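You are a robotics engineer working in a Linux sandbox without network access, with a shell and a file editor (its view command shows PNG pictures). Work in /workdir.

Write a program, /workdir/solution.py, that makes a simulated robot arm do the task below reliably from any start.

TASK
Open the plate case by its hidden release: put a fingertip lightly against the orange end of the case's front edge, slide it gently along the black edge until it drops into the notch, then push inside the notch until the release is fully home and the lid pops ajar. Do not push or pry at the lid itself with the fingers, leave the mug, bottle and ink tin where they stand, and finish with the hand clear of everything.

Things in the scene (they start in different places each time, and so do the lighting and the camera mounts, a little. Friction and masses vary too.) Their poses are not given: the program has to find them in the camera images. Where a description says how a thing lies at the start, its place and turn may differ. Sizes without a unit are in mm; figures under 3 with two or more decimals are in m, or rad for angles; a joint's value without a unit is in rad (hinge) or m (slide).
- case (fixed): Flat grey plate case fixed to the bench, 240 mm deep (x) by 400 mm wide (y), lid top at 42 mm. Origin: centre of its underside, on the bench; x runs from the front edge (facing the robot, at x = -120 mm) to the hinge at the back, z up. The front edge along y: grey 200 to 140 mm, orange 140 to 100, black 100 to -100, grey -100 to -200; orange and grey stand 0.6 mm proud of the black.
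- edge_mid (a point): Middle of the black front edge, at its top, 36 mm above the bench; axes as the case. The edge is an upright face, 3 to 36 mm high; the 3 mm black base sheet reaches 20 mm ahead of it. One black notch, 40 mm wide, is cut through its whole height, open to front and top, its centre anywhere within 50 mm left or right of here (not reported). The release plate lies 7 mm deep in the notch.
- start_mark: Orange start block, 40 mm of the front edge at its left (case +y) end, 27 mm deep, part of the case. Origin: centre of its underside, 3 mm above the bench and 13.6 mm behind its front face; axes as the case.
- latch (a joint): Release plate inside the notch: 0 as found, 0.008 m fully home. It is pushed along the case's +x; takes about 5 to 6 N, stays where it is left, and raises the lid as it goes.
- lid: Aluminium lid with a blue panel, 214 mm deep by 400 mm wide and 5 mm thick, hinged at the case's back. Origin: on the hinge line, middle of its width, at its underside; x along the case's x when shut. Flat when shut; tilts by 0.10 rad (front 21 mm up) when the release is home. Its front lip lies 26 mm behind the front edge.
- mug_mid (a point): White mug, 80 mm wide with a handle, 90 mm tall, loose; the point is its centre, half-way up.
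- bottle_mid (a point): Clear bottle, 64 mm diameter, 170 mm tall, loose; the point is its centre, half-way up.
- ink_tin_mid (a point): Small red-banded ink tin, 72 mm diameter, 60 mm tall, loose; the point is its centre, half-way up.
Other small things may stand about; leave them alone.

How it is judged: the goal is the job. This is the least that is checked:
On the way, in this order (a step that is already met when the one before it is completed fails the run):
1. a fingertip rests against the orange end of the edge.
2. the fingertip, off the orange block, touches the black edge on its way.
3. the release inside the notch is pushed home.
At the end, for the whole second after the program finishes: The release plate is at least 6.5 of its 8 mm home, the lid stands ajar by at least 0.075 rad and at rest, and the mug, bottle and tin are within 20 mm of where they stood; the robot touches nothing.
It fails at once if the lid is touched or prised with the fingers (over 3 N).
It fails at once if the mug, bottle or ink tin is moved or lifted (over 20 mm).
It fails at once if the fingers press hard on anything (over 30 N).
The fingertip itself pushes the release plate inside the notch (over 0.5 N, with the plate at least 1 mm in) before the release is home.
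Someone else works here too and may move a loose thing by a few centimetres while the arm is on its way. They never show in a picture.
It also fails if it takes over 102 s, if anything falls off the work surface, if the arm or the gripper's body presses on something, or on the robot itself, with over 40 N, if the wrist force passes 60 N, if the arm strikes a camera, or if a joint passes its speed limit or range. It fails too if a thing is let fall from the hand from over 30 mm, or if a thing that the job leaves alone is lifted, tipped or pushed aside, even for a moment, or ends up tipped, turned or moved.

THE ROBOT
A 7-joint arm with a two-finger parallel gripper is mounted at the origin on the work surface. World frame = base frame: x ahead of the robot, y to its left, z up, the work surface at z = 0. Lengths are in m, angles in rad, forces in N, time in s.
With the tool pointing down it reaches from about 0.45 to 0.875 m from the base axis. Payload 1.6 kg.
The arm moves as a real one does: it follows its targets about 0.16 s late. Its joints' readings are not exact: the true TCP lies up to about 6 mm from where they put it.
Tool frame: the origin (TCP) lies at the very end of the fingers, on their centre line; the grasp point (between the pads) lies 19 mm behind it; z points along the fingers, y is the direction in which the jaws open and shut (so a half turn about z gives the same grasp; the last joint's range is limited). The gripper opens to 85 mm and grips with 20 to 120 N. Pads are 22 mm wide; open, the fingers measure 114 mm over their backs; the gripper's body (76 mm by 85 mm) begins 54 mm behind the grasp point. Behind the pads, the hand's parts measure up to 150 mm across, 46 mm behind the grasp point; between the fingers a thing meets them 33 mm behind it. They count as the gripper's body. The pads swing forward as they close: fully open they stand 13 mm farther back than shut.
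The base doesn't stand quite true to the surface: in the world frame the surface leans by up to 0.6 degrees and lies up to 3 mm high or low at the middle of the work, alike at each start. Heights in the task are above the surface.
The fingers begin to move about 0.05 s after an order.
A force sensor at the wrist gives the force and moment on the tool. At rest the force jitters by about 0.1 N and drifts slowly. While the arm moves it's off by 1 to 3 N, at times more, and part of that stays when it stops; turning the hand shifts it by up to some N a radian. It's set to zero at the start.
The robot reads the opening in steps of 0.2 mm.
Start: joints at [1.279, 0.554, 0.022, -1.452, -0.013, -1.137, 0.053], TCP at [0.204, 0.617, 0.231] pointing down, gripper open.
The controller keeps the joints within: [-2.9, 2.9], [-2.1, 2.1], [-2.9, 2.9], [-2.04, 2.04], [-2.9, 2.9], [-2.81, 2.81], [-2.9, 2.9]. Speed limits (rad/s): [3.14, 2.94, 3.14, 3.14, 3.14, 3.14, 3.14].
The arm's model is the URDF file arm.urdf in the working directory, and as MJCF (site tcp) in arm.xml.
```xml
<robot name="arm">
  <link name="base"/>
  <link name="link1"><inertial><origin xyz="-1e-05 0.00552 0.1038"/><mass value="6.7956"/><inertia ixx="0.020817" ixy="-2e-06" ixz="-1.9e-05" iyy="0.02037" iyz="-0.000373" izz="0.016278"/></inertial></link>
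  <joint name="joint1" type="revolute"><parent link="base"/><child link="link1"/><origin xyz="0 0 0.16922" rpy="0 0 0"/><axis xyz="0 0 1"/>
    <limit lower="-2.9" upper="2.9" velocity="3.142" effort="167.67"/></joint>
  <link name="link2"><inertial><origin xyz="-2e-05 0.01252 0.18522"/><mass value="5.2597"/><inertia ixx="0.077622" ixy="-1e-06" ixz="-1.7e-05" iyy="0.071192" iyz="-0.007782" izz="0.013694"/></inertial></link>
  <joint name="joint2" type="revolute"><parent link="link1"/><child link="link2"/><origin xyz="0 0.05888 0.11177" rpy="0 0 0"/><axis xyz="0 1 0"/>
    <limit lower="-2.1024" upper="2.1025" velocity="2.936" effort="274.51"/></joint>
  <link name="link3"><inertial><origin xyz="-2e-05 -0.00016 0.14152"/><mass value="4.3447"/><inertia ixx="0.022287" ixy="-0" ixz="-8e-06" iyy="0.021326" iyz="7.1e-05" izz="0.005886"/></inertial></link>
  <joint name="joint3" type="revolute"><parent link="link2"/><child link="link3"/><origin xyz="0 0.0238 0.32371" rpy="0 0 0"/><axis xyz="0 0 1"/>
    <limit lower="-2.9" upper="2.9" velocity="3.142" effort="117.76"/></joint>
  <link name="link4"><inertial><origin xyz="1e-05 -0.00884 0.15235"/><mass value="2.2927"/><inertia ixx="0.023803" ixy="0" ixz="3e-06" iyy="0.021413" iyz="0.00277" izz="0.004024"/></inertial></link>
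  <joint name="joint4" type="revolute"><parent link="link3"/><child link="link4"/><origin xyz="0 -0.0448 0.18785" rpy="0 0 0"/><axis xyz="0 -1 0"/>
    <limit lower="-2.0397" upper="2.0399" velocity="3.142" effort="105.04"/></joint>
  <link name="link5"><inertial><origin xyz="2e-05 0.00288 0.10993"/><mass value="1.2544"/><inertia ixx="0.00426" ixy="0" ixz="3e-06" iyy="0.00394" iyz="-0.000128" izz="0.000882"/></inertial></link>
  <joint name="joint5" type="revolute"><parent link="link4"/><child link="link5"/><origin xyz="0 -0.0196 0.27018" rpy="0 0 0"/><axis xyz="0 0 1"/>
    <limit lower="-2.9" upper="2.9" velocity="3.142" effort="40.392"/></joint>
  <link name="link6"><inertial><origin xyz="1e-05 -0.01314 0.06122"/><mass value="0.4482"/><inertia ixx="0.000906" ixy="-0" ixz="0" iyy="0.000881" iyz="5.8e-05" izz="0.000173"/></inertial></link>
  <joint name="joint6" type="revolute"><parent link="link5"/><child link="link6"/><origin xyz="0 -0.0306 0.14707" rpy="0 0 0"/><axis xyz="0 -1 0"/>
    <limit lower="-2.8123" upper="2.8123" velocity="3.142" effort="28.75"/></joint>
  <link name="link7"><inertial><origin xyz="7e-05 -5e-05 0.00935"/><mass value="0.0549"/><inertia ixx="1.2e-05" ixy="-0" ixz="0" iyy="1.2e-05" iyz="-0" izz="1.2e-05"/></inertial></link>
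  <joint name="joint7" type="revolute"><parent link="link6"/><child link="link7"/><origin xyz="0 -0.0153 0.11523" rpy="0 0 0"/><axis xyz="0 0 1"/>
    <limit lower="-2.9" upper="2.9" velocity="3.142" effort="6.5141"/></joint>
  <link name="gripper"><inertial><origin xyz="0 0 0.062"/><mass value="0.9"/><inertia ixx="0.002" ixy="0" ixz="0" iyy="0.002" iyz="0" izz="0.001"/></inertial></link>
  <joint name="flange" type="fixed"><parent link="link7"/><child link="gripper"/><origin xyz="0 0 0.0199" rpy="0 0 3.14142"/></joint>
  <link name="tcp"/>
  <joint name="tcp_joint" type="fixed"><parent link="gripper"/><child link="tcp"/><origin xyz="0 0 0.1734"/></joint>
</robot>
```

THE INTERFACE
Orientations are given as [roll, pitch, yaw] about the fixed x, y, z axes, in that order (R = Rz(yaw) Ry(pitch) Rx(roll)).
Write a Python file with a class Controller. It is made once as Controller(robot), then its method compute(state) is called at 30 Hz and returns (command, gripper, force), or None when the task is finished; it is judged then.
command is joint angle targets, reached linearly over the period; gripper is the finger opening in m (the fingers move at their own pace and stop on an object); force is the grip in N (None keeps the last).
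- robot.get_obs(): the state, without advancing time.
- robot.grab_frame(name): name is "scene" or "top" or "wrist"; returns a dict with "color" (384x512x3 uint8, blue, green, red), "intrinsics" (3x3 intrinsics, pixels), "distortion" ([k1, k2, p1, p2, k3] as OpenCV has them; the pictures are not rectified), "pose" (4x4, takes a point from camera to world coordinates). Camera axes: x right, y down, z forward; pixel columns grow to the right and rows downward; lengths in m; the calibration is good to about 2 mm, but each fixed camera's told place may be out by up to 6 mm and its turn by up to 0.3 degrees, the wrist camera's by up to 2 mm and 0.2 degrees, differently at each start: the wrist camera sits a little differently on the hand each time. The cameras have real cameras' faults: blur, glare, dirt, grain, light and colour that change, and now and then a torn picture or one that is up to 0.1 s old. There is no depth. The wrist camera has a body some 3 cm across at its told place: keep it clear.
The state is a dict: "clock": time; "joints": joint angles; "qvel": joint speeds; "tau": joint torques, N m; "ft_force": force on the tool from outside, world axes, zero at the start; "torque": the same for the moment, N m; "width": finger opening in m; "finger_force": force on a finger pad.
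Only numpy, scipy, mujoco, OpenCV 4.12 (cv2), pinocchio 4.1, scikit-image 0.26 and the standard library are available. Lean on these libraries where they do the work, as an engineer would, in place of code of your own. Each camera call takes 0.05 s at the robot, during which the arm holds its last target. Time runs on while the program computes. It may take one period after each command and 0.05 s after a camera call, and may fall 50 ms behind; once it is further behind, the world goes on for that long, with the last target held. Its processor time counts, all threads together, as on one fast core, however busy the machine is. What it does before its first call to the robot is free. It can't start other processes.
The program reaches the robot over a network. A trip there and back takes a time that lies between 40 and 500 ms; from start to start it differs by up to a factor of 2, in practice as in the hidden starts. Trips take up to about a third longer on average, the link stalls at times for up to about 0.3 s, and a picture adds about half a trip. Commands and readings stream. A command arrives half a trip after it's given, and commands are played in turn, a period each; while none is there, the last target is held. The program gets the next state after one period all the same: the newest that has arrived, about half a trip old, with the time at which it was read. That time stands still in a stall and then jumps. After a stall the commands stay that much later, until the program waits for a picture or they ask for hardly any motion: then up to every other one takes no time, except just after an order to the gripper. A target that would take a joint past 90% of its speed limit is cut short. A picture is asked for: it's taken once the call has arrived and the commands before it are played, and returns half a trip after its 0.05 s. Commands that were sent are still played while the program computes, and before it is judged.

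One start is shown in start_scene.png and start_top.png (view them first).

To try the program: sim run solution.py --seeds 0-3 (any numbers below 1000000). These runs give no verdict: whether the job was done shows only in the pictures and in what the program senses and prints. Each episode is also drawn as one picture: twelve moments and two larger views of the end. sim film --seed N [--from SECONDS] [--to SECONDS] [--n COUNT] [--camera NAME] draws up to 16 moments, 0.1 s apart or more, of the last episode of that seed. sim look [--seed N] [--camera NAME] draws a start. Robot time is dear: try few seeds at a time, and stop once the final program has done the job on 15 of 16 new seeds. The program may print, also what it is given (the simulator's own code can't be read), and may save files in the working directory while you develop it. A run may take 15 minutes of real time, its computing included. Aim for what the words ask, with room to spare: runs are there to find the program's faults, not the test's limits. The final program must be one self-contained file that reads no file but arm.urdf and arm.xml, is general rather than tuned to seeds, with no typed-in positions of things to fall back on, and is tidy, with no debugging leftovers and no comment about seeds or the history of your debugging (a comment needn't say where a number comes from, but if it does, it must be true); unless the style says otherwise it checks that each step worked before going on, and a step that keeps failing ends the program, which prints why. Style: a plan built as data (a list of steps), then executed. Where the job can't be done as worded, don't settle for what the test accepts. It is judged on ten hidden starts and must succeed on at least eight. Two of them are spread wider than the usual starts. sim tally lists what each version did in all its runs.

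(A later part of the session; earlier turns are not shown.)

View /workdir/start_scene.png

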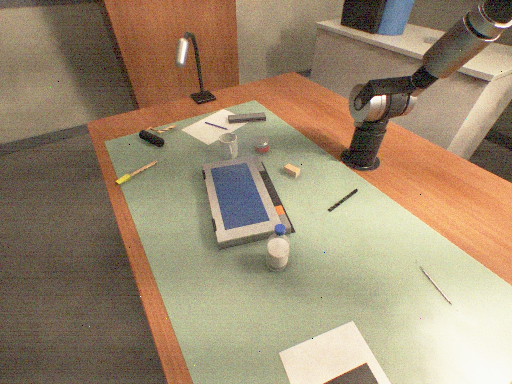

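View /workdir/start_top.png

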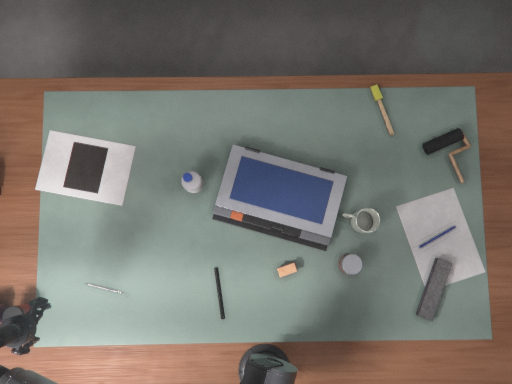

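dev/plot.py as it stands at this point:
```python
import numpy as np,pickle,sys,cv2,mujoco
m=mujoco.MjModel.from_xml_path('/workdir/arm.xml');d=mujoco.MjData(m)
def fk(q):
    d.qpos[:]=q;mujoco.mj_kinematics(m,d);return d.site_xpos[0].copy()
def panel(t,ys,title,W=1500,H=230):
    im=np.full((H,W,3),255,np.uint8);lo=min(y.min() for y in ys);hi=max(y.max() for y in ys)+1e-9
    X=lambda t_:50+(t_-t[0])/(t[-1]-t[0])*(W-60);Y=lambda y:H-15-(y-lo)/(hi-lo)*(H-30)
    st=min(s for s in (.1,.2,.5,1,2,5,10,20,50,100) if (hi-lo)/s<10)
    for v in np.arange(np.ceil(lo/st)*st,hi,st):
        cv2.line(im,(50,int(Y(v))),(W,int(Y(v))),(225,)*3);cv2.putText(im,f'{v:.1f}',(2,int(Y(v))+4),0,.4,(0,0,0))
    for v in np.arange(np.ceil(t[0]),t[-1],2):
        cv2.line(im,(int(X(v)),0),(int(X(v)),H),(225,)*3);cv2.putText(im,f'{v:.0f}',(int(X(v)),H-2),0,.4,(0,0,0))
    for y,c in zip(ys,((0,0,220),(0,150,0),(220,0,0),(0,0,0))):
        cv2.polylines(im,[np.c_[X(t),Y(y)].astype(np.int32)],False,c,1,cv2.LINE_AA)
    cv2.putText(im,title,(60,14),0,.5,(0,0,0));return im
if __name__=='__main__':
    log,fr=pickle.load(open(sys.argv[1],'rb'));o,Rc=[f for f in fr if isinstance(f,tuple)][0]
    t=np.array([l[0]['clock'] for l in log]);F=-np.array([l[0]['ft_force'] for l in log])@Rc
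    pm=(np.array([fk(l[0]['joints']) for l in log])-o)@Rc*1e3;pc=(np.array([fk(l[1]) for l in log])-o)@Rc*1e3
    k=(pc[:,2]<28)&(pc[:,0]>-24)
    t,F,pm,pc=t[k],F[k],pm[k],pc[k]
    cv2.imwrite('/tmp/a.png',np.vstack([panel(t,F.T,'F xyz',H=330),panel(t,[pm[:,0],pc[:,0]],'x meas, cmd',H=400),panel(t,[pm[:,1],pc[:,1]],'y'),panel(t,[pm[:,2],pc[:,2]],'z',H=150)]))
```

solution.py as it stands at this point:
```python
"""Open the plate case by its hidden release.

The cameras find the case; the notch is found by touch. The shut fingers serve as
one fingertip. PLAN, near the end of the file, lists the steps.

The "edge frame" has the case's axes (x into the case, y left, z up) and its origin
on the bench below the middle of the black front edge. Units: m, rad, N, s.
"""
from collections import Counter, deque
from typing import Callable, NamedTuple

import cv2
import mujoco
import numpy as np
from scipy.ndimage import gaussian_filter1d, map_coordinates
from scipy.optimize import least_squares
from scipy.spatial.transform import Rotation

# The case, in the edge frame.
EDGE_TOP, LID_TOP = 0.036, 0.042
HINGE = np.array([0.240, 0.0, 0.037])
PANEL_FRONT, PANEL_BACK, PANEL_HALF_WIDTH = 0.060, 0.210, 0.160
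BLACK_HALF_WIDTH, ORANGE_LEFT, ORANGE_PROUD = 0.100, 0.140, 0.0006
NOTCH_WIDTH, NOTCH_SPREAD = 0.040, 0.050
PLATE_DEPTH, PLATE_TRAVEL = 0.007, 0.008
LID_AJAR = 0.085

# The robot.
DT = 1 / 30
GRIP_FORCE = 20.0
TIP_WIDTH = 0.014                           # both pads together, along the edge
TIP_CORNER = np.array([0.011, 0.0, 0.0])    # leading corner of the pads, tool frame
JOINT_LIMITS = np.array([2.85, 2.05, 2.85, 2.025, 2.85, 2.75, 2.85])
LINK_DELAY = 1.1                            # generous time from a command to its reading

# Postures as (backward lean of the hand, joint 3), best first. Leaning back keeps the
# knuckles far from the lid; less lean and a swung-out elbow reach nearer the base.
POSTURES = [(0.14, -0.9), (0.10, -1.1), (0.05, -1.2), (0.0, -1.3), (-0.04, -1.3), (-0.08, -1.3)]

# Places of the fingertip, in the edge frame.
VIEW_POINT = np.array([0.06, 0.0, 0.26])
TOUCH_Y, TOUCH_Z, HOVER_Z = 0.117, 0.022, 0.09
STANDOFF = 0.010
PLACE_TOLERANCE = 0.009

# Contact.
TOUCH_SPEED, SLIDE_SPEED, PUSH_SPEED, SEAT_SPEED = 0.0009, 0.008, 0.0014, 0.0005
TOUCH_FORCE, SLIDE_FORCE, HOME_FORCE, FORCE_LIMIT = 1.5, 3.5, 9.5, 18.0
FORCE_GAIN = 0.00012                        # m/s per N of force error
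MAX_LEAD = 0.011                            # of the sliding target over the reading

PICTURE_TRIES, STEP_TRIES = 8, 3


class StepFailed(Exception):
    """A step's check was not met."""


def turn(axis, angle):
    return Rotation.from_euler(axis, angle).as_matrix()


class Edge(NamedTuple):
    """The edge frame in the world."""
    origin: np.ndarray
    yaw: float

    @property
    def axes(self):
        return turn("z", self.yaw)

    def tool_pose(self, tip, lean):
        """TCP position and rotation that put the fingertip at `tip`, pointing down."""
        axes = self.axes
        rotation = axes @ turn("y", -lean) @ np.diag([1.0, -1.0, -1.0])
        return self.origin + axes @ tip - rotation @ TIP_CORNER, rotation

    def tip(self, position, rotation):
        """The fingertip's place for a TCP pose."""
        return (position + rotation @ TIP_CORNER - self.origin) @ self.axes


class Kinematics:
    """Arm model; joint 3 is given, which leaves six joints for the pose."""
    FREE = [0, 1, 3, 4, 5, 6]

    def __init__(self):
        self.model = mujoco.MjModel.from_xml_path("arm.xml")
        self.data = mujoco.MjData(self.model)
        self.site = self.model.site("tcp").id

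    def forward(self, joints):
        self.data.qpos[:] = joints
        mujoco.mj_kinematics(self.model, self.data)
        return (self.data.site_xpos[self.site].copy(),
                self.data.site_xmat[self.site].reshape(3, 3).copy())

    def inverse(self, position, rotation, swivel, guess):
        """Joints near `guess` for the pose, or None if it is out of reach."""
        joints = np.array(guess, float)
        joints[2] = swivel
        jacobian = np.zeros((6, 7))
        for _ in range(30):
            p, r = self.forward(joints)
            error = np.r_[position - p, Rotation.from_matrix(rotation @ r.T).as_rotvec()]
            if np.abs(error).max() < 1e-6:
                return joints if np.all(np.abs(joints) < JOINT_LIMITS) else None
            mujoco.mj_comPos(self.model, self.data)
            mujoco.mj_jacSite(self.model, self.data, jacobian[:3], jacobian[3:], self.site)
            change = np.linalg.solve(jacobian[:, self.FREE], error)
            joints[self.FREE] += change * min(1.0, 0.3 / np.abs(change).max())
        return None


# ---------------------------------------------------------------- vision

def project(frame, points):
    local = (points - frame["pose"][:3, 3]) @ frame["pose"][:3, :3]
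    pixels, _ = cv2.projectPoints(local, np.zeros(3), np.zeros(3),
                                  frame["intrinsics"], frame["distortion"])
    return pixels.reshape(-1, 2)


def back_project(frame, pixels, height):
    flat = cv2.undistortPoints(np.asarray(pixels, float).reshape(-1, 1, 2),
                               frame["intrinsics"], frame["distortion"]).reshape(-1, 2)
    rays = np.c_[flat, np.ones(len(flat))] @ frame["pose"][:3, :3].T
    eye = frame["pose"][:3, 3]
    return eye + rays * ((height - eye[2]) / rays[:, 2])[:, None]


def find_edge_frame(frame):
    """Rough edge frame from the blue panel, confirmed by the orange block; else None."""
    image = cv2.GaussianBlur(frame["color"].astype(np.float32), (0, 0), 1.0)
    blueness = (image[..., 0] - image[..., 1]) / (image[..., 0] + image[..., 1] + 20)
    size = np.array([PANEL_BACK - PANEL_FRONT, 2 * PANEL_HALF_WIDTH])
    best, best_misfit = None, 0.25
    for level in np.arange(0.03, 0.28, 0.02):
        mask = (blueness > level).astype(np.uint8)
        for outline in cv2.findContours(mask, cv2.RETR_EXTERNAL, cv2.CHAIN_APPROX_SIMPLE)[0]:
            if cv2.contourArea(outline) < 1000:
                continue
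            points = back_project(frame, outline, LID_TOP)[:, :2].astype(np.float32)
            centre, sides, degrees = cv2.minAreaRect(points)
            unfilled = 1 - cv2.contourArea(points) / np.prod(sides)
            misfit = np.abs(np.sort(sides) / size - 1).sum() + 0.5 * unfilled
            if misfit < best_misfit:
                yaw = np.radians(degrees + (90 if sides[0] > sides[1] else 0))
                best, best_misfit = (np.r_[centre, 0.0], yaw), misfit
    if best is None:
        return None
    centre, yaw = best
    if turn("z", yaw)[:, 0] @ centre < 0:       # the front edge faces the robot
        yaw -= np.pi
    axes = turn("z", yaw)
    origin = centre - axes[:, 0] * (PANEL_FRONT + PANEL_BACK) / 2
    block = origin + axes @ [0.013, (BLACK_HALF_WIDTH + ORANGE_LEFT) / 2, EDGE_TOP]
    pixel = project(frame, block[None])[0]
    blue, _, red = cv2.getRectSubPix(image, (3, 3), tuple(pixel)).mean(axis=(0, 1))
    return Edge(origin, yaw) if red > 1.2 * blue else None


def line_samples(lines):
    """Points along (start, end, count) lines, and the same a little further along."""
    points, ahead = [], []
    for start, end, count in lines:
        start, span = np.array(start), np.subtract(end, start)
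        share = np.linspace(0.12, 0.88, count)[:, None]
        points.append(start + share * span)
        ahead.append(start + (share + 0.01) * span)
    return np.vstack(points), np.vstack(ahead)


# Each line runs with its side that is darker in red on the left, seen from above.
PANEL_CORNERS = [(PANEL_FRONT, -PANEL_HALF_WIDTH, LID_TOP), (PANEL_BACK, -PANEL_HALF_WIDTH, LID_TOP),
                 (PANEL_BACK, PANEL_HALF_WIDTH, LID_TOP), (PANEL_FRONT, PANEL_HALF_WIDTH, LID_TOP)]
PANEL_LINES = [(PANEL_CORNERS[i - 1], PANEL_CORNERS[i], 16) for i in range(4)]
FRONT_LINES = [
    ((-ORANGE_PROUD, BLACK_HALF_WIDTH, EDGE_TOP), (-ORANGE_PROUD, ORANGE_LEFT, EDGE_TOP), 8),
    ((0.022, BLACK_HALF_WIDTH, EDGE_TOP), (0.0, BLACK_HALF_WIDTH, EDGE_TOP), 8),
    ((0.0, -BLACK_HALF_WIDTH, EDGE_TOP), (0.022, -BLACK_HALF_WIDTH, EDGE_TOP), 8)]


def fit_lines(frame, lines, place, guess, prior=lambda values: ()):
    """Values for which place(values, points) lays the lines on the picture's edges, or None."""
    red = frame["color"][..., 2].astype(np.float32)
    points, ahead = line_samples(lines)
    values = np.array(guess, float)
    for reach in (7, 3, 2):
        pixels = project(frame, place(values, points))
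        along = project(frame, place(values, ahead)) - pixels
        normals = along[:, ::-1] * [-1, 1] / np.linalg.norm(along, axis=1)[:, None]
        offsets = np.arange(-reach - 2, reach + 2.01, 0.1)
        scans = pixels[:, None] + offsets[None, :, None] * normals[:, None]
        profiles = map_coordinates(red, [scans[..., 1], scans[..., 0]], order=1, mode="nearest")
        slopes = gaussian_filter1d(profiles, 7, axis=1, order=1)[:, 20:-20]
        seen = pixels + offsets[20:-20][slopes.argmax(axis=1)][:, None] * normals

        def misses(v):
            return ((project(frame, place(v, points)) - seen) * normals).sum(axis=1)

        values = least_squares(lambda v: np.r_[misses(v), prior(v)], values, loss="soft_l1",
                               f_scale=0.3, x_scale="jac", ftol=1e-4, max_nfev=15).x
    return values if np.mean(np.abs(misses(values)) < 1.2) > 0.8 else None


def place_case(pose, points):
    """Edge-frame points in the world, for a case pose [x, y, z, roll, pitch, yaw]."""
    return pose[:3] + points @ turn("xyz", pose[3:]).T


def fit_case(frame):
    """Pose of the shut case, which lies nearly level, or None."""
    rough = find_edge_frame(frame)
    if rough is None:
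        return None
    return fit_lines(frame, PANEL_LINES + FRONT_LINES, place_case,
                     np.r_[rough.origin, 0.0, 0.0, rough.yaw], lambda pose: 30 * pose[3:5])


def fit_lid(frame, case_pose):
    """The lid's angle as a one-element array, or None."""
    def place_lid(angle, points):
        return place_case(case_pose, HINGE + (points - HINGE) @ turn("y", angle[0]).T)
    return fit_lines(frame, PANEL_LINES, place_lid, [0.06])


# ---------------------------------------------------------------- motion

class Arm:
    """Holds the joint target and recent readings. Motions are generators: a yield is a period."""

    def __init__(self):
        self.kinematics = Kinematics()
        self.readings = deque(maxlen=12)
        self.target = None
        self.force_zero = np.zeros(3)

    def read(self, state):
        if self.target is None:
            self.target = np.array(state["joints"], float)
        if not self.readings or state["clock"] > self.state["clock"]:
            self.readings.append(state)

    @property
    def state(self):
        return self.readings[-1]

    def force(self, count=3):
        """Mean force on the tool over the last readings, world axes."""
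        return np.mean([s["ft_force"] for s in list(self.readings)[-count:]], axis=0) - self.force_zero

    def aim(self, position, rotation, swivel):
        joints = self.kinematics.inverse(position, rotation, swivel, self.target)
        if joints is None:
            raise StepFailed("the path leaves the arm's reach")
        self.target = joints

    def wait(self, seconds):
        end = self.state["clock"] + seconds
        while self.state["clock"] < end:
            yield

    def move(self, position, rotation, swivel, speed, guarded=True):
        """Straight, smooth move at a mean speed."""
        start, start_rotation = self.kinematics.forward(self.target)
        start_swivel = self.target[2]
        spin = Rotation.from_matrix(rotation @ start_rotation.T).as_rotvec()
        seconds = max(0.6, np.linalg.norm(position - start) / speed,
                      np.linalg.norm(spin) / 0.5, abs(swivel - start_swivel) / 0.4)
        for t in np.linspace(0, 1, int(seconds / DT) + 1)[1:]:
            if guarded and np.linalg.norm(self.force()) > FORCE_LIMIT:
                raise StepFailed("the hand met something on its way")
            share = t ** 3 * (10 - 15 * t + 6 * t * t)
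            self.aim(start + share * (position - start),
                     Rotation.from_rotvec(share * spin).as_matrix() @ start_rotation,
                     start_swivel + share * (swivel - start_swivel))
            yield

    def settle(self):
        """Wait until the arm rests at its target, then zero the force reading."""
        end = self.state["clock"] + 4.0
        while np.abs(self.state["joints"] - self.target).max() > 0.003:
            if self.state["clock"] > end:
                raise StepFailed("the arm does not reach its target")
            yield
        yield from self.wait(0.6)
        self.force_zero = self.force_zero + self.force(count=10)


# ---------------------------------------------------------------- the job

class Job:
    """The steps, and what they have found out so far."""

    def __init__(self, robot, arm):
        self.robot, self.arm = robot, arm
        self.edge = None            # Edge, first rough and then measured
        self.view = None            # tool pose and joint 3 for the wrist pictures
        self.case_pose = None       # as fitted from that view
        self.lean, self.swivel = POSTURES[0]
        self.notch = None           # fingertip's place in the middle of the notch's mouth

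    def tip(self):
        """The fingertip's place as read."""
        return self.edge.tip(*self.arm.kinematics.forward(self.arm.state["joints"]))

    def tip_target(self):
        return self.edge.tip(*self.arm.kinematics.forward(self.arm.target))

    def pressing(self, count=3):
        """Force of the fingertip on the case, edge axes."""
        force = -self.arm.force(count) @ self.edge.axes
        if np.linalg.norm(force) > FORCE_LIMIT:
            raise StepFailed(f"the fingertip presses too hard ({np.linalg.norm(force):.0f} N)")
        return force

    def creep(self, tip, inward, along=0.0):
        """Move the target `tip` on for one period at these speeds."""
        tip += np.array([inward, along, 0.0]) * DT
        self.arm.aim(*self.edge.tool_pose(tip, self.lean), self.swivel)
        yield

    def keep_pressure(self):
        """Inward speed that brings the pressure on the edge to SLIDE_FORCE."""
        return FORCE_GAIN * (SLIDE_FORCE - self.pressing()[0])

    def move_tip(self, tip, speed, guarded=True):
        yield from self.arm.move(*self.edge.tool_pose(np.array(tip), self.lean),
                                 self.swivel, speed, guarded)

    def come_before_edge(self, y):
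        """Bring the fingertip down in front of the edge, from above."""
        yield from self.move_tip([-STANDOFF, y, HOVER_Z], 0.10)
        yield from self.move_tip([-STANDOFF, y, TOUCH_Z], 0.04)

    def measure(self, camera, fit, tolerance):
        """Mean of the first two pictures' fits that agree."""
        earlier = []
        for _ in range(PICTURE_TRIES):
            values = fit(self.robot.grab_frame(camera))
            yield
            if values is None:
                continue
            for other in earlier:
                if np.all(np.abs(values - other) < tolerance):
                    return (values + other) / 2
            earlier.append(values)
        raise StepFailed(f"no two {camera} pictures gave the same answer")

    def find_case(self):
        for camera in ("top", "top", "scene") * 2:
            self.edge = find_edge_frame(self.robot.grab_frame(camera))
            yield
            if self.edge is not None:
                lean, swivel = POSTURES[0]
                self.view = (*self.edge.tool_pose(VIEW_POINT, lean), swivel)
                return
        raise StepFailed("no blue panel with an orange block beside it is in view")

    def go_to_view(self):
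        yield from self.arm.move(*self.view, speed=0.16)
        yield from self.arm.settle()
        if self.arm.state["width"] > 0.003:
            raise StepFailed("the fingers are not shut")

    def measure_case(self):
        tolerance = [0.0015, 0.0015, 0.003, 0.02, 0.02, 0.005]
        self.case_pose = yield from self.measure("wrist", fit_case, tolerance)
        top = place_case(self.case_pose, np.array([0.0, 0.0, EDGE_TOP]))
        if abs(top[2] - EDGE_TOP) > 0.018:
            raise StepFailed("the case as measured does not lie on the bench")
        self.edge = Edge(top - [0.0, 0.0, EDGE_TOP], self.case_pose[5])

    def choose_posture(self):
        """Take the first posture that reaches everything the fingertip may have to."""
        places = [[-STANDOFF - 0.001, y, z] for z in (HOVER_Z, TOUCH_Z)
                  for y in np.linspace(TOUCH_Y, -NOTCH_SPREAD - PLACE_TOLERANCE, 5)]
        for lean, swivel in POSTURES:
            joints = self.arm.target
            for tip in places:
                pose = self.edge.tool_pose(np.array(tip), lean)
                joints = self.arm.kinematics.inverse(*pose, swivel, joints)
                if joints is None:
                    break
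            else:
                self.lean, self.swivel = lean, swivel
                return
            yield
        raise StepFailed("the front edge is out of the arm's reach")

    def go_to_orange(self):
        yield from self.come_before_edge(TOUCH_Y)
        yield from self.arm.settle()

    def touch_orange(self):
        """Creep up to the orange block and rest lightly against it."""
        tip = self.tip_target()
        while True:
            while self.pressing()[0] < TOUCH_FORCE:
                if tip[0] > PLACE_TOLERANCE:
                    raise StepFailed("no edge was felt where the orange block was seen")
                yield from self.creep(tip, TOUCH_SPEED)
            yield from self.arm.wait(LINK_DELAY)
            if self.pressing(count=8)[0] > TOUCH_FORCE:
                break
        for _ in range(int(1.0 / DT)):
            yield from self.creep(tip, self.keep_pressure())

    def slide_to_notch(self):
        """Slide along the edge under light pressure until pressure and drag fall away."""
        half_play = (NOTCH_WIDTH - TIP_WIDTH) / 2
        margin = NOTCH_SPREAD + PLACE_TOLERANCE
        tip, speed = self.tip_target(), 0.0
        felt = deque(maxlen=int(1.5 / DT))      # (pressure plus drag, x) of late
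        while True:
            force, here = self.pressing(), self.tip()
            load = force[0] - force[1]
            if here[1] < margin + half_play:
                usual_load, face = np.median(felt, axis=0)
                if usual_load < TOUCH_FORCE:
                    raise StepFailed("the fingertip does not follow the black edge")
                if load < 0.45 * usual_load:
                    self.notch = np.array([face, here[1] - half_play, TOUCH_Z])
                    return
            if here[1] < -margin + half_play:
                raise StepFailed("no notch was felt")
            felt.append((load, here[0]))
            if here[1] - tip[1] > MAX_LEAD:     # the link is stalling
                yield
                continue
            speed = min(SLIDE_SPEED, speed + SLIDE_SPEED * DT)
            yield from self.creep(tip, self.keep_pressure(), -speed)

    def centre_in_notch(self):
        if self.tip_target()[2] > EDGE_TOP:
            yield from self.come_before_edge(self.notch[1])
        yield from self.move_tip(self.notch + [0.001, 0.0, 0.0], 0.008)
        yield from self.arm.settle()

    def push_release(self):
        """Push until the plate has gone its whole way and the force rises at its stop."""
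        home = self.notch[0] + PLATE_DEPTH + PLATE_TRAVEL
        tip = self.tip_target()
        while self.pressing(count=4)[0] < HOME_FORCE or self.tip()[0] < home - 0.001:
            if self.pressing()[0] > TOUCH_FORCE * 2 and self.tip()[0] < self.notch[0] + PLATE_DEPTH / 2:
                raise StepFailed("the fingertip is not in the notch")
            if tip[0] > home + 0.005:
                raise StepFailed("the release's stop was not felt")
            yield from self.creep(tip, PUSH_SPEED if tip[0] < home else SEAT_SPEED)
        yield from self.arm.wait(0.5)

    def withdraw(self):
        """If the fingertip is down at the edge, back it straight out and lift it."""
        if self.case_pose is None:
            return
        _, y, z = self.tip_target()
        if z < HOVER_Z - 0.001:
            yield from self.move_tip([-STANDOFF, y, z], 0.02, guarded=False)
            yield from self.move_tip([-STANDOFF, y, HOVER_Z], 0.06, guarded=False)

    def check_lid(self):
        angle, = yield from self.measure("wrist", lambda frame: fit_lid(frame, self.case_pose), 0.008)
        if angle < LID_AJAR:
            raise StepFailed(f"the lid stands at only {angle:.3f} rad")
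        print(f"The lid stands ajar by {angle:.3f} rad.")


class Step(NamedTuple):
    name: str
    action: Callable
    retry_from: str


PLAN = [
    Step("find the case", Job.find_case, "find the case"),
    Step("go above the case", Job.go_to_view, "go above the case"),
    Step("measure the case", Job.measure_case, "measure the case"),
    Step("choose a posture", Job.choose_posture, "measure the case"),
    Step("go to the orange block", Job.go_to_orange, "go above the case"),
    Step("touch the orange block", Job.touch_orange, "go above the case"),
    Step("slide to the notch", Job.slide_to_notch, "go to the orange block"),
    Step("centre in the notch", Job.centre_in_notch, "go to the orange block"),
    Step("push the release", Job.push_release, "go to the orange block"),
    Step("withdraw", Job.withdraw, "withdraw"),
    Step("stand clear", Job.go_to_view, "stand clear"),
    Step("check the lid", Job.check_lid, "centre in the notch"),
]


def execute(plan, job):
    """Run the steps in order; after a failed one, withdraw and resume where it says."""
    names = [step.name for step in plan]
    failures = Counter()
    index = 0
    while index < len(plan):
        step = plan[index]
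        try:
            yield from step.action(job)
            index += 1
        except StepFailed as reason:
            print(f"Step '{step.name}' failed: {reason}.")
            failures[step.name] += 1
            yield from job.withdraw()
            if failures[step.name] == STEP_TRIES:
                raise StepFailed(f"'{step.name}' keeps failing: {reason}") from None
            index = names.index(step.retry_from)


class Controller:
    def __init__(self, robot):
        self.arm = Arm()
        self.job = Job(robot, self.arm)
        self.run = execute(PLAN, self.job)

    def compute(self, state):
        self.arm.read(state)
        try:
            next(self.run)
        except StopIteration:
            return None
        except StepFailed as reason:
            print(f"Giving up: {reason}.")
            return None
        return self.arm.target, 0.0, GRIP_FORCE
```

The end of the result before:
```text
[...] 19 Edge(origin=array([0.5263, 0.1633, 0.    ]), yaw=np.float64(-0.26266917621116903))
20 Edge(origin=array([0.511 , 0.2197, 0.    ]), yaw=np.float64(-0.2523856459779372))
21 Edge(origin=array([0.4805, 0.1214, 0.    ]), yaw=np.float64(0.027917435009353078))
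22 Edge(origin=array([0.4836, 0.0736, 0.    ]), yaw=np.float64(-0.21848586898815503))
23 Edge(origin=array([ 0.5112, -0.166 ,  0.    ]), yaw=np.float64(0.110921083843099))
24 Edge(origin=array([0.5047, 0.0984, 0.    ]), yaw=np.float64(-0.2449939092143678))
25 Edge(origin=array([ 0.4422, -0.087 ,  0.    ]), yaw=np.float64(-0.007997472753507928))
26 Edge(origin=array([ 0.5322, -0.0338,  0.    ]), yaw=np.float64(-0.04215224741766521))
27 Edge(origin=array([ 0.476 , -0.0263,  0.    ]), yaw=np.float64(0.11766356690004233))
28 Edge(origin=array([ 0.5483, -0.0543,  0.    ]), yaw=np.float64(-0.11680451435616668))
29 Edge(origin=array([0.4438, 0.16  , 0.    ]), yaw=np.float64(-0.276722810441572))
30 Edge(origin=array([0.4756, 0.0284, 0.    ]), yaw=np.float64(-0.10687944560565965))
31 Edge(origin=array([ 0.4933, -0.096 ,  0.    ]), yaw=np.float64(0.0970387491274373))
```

```bash
cd /workdir; cat > dev/tail.py <<'E'

import pickle, os
_C=Controller
for _i,_s in enumerate(PLAN):
    def _w(job,_s=_s):
        job.marks.append((_s.name,job.arm.state['clock']))
        yield from _s.action(job)
    PLAN[_i]=_s._replace(action=_w)
class Controller(_C):
    def __init__(s,robot):
        s.log=[];s.fr=[]
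        class R:
            def grab_frame(_,n):
                f=robot.grab_frame(n);s.fr.append(f);return f
        super().__init__(R());s.job.marks=[]
    def compute(s,st):
        r=super().compute(st)
        s.log.append((st,s.arm.target.copy()))
        if r is None:
            j=s.job;n='/workdir/data/run_%d_%d.pkl'%tuple(j.edge.origin[:2]*1000)
            print(n,'lean',j.lean,'notch',j.notch,'pics',len(s.fr),'pose',np.round(j.case_pose,4));print([round(t,1) for _,t in j.marks])
            pickle.dump((s.log,s.fr+[(j.edge.origin,j.edge.axes),j.marks]),open(n,'wb'))
        return r
E
cat solution.py dev/tail.py > dev/logged.py; sim run dev/logged.py --seeds 11-13
```

```text
seed 11: ran (88.3 s)
  peaks (forces smoothed over 0.04 s; joint_speed as a share of its limit): {'wrist_N': 7.52, 'joint_speed': 0.2}
  printed:
    Step 'slide to the notch' failed: the fingertip does not follow the black edge.
    Step 'slide to the notch' failed: the fingertip does not follow the black edge.
    Step 'slide to the notch' failed: the fingertip does not follow the black edge.
    Giving up: 'slide to the notch' keeps failing: the fingertip does not follow the black edge.
    /workdir/data/run_449_-66.pkl lean 0.05 notch None pics 3 pose [ 0.4489 -0.0663 -0.0008 -0.0094  0.0212 -0.2897]
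    [0.0, 0.3, 6.0, 7.0, 7.0, 11.8, 26.1, 34.4, 37.6, 52.0, 60.4, 63.8, 78.2]
seed 12: ran (78.12 s)
  peaks (forces smoothed over 0.04 s; joint_speed as a share of its limit): {'wrist_N': 5.7, 'joint_speed': 0.24}
  printed:
    Step 'slide to the notch' failed: the fingertip does not follow the black edge.
    Step 'slide to the notch' failed: the fingertip does not follow the black edge.
    Step 'slide to the notch' failed: the fingertip does not follow the black edge.
    Giving up: 'slide to the notch' keeps failing: the fingertip does not follow the black edge.
    /workdir/data/run_406_207.pkl lean 0.0 notch None pics 3 pose [ 0.4054  0.2069  0.0032 -0.0095  0.0205 -0.2   ]
    [0.0, 0.3, 4.3, 5.3, 5.4, 10.0, 21.6, 29.9, 33.2, 44.8, 53.2, 56.3, 68.0]
seed 13: stopped at 102.01 s: out of time (102.01 s)
  peaks (forces smoothed over 0.04 s; joint_speed as a share of its limit): {'wrist_N': 12.02, 'joint_speed': 0.16}
  printed:
    Step 'slide to the notch' failed: the fingertip does not follow the black edge.
    Step 'slide to the notch' failed: the fingertip does not follow the black edge.
seed 11 drawn, picture: /workdir/pics/film_8_11.png
seed 12 drawn, picture: /workdir/pics/film_8_12.png
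seed 13 drawn, picture: /workdir/pics/film_8_13.png
3 run
```

```bash
cd /workdir; sed -i 's/    t,F,pm,pc=t\[k\]/    if len(sys.argv)>2:k\&=(t>float(sys.argv[2]))\&(t<float(sys.argv[3]))\n    t,F,pm,pc=t[k]/' dev/plot.py; python3 dev/plot.py data/run_449_-66.pkl 11 35
```

View /tmp/a.png

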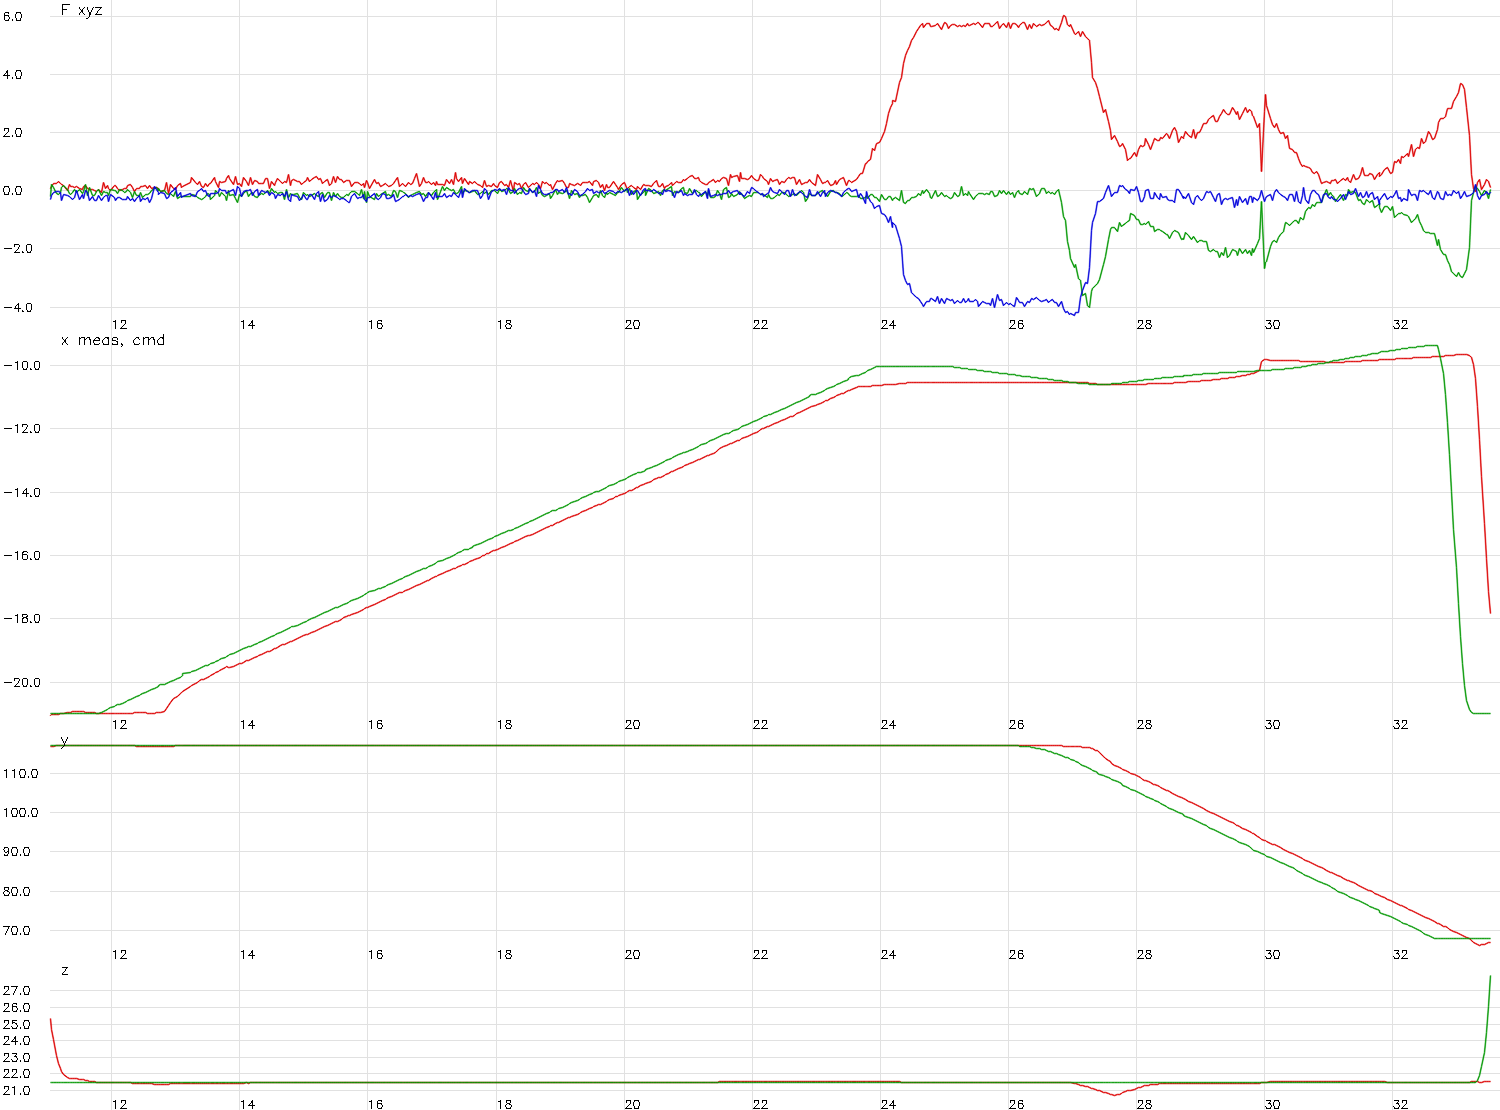

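```bash
cd /workdir; python3 - <<'E'
s=open('solution.py').read()
def rep(a,b):
    global s
    assert s.count(a)==1,a
    s=s.replace(a,b)
rep('''TOUCH_FORCE, SLIDE_FORCE, HOME_FORCE, FORCE_LIMIT = 1.5, 3.5, 9.5, 18.0
FORCE_GAIN = 0.00012                        # m/s per N of force error
''','''TOUCH_FORCE, HOME_FORCE, FORCE_LIMIT = 1.5, 9.5, 18.0
PRELOAD = 0.0005                            # sliding target inside the edge; gives about 4 N
''')
rep('''    def keep_pressure(self):
        """Inward speed that brings the pressure on the edge to SLIDE_FORCE."""
        return FORCE_GAIN * (SLIDE_FORCE - self.pressing()[0])

''','')
rep('''            if self.pressing(count=8)[0] > TOUCH_FORCE:
                break
        for _ in range(int(1.0 / DT)):
            yield from self.creep(tip, self.keep_pressure())
''','''            if self.pressing(count=8)[0] > TOUCH_FORCE:
                break
        yield from self.arm.wait(0.5)
''')
a=s.index('    def slide_to_notch');b=s.index('    def centre_in_notch')
s=s[:a]+'''    def slide_to_notch(self):
        """Slide along the edge, lightly sprung against it, until the fingertip drops in."""
        half_play = (NOTCH_WIDTH - TIP_WIDTH) / 2
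        spread = NOTCH_SPREAD + PLACE_TOLERANCE
        tip, speed = self.tip_target(), 0.0
        felt = deque(maxlen=int(1.5 / DT))      # recent (pressure plus drag, x)
        while True:
            force, here = self.pressing(count=4), self.tip()
            load = force[0] - force[1]
            felt.append((load, here[0]))
            usual_load, face = np.median(felt, axis=0)
            dropped = usual_load > TOUCH_FORCE and load < 0.4 * usual_load and here[0] > face + PRELOAD
            if dropped and here[1] < spread + half_play:
                self.notch = np.array([face, here[1] - half_play, TOUCH_Z])
                return
            if here[1] < -spread + half_play or here[0] > PLACE_TOLERANCE:
                raise StepFailed("no notch was felt along the edge")
            speed = min(SLIDE_SPEED, speed + SLIDE_SPEED * DT)
            stalled = here[1] - tip[1] > MAX_LEAD
            inward = (here[0] + PRELOAD - tip[0]) / FOLLOW_TIME
            yield from self.creep(tip, inward, 0.0 if stalled else -speed)

'''+s[b:]
rep('MAX_LEAD = 0.011 ','FOLLOW_TIME = 0.15                          # in which that target follows the edge as read\nMAX_LEAD = 0.011 ')
rep('STANDOFF = 0.010','STANDOFF = 0.008')
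open('solution.py','w').write(s)
E
echo 'STEP_TRIES=1' >> dev/tail.py; rm data/run*; cat solution.py dev/tail.py > dev/logged.py; sim run dev/logged.py --seeds 11-12; python3 dev/plot.py data/run_4[45]*
```

View /tmp/a.png

```text
seed 11: ran (55.82 s)
  peaks (forces smoothed over 0.04 s; joint_speed as a share of its limit): {'wrist_N': 10.11, 'joint_speed': 0.37}
  printed:
    The lid stands ajar by 0.101 rad.
    /workdir/data/run_449_-66.pkl lean 0.05 notch [0.00148855 0.04243992 0.022     ] pics 5 pose [ 0.4489 -0.0663 -0.0008 -0.0094  0.0212 -0.2897]
    [0.0, 0.3, 6.0, 7.0, 7.0, 11.8, 23.5, 32.0, 34.1, 48.5, 50.9, 53.1]
seed 12: ran (60.69 s)
  peaks (forces smoothed over 0.04 s; joint_speed as a share of its limit): {'wrist_N': 10.39, 'joint_speed': 0.44}
  printed:
    The lid stands ajar by 0.100 rad.
    /workdir/data/run_406_207.pkl lean 0.0 notch [-0.00080562 -0.02816343  0.022     ] pics 5 pose [ 0.4054  0.2069  0.0032 -0.0095  0.0205 -0.2   ]
    [0.0, 0.3, 4.3, 5.3, 5.4, 10.0, 18.9, 36.3, 38.3, 53.7, 56.0, 58.2]
seed 11 drawn, picture: /workdir/pics/film_10_11.png
seed 12 drawn, picture: /workdir/pics/film_10_12.png
2 run
```

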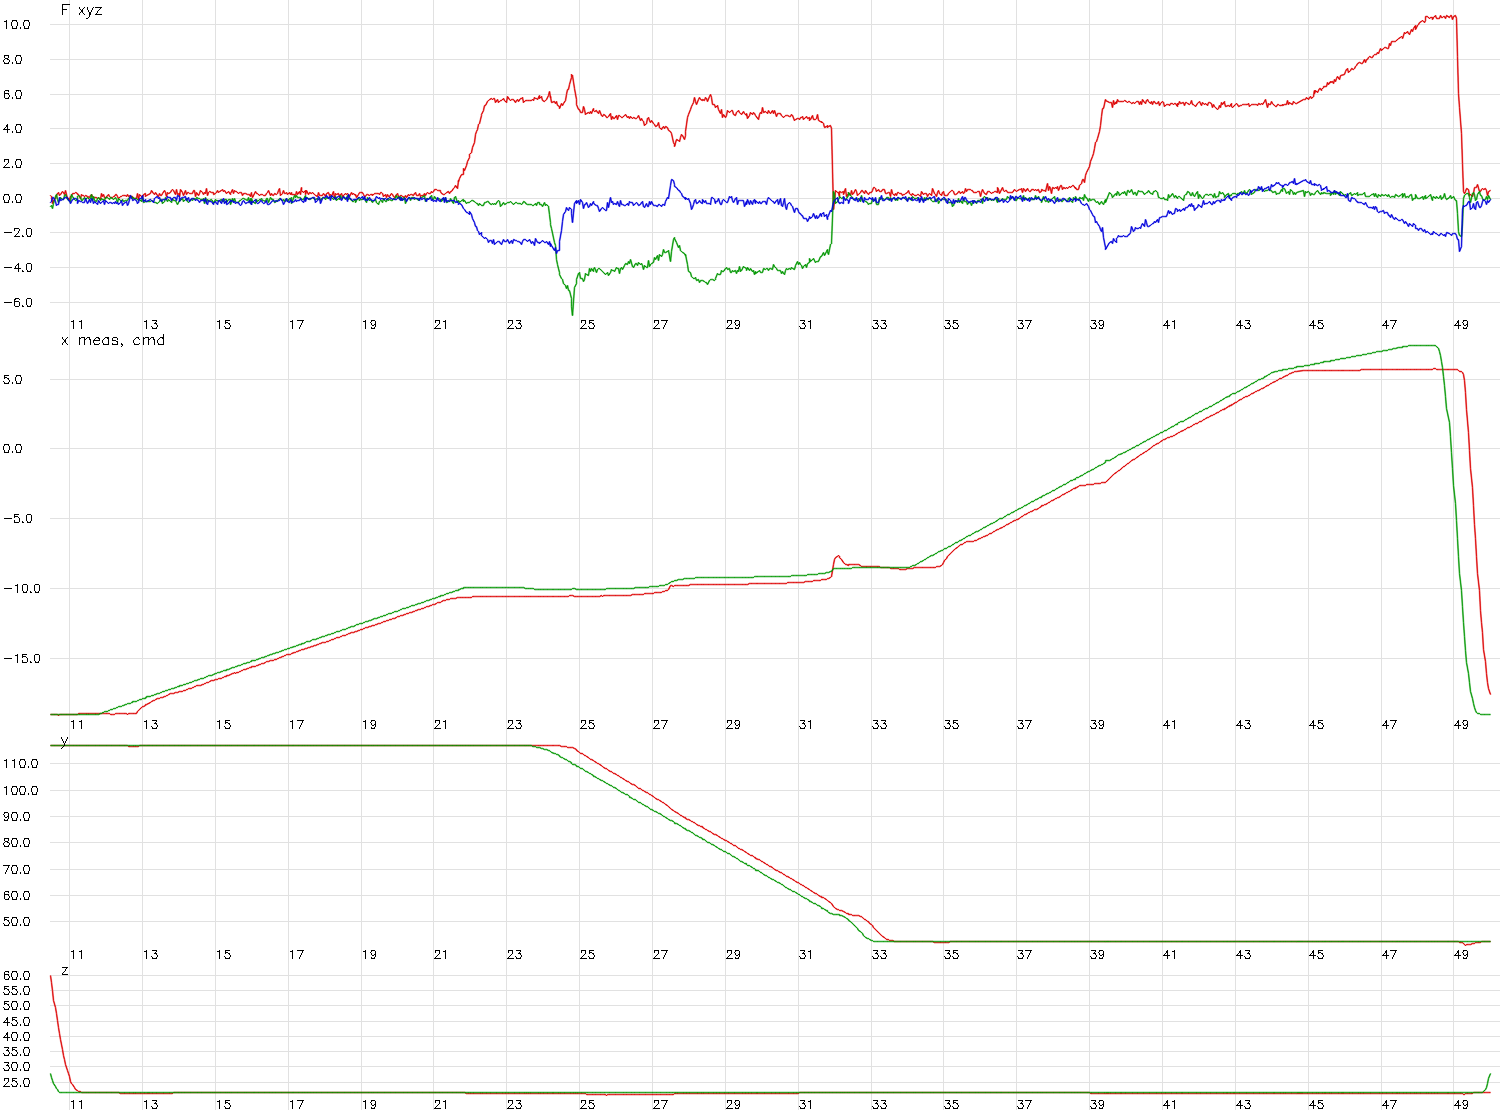

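View /workdir/pics/film_10_12.png

```bash
cd /workdir; sim film --seed 12 --from 46 --to 55 --n 6 --camera wrist; python3 dev/plot.py data/run_40*
```

View /tmp/a.png

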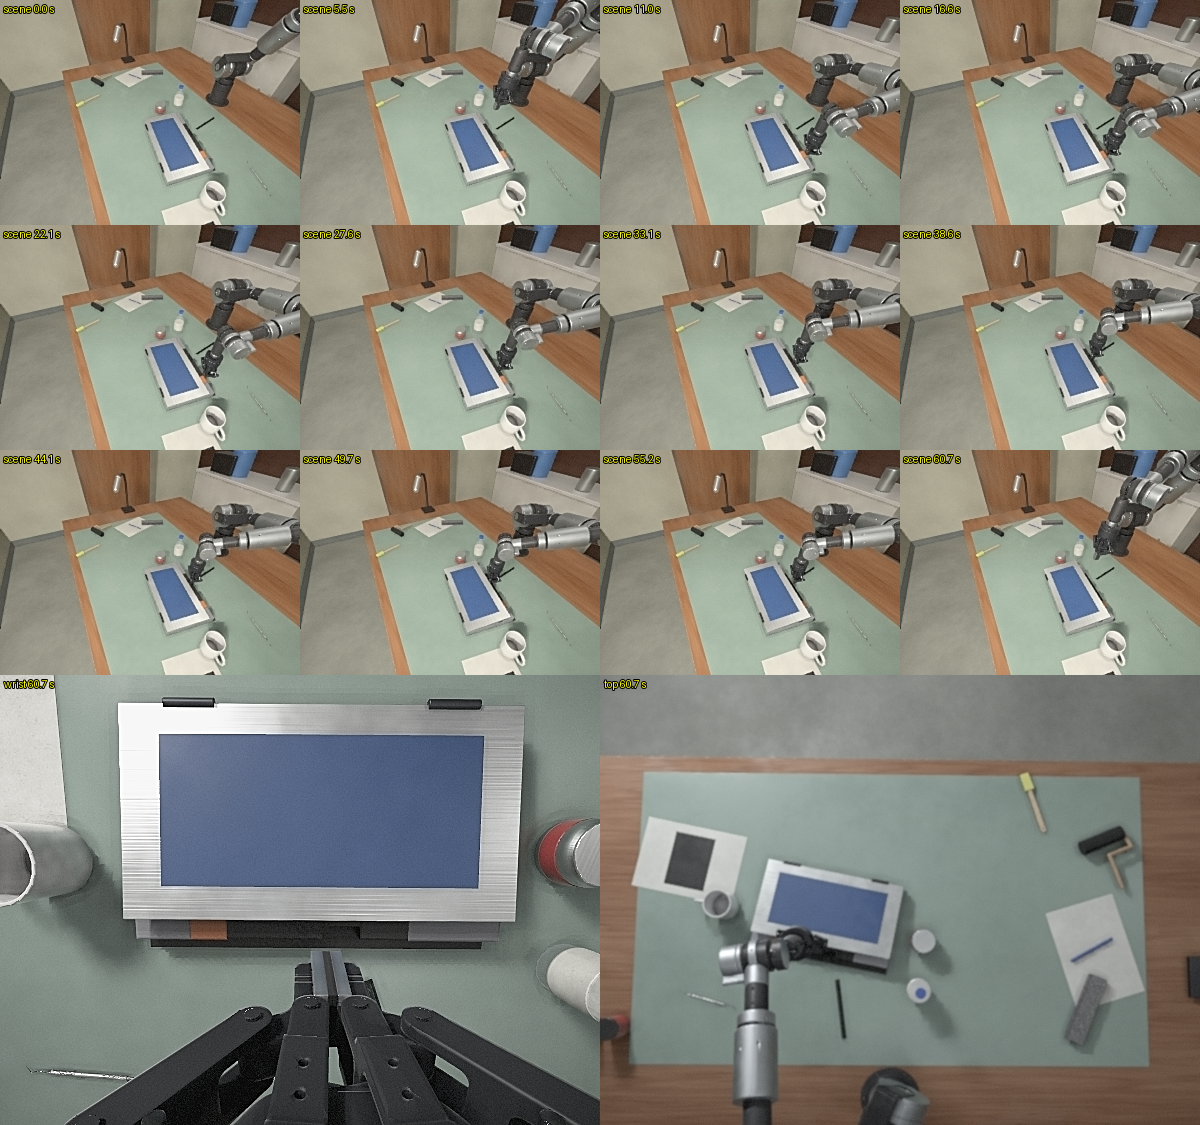

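```text
picture: /workdir/pics/part_0_12.png
```

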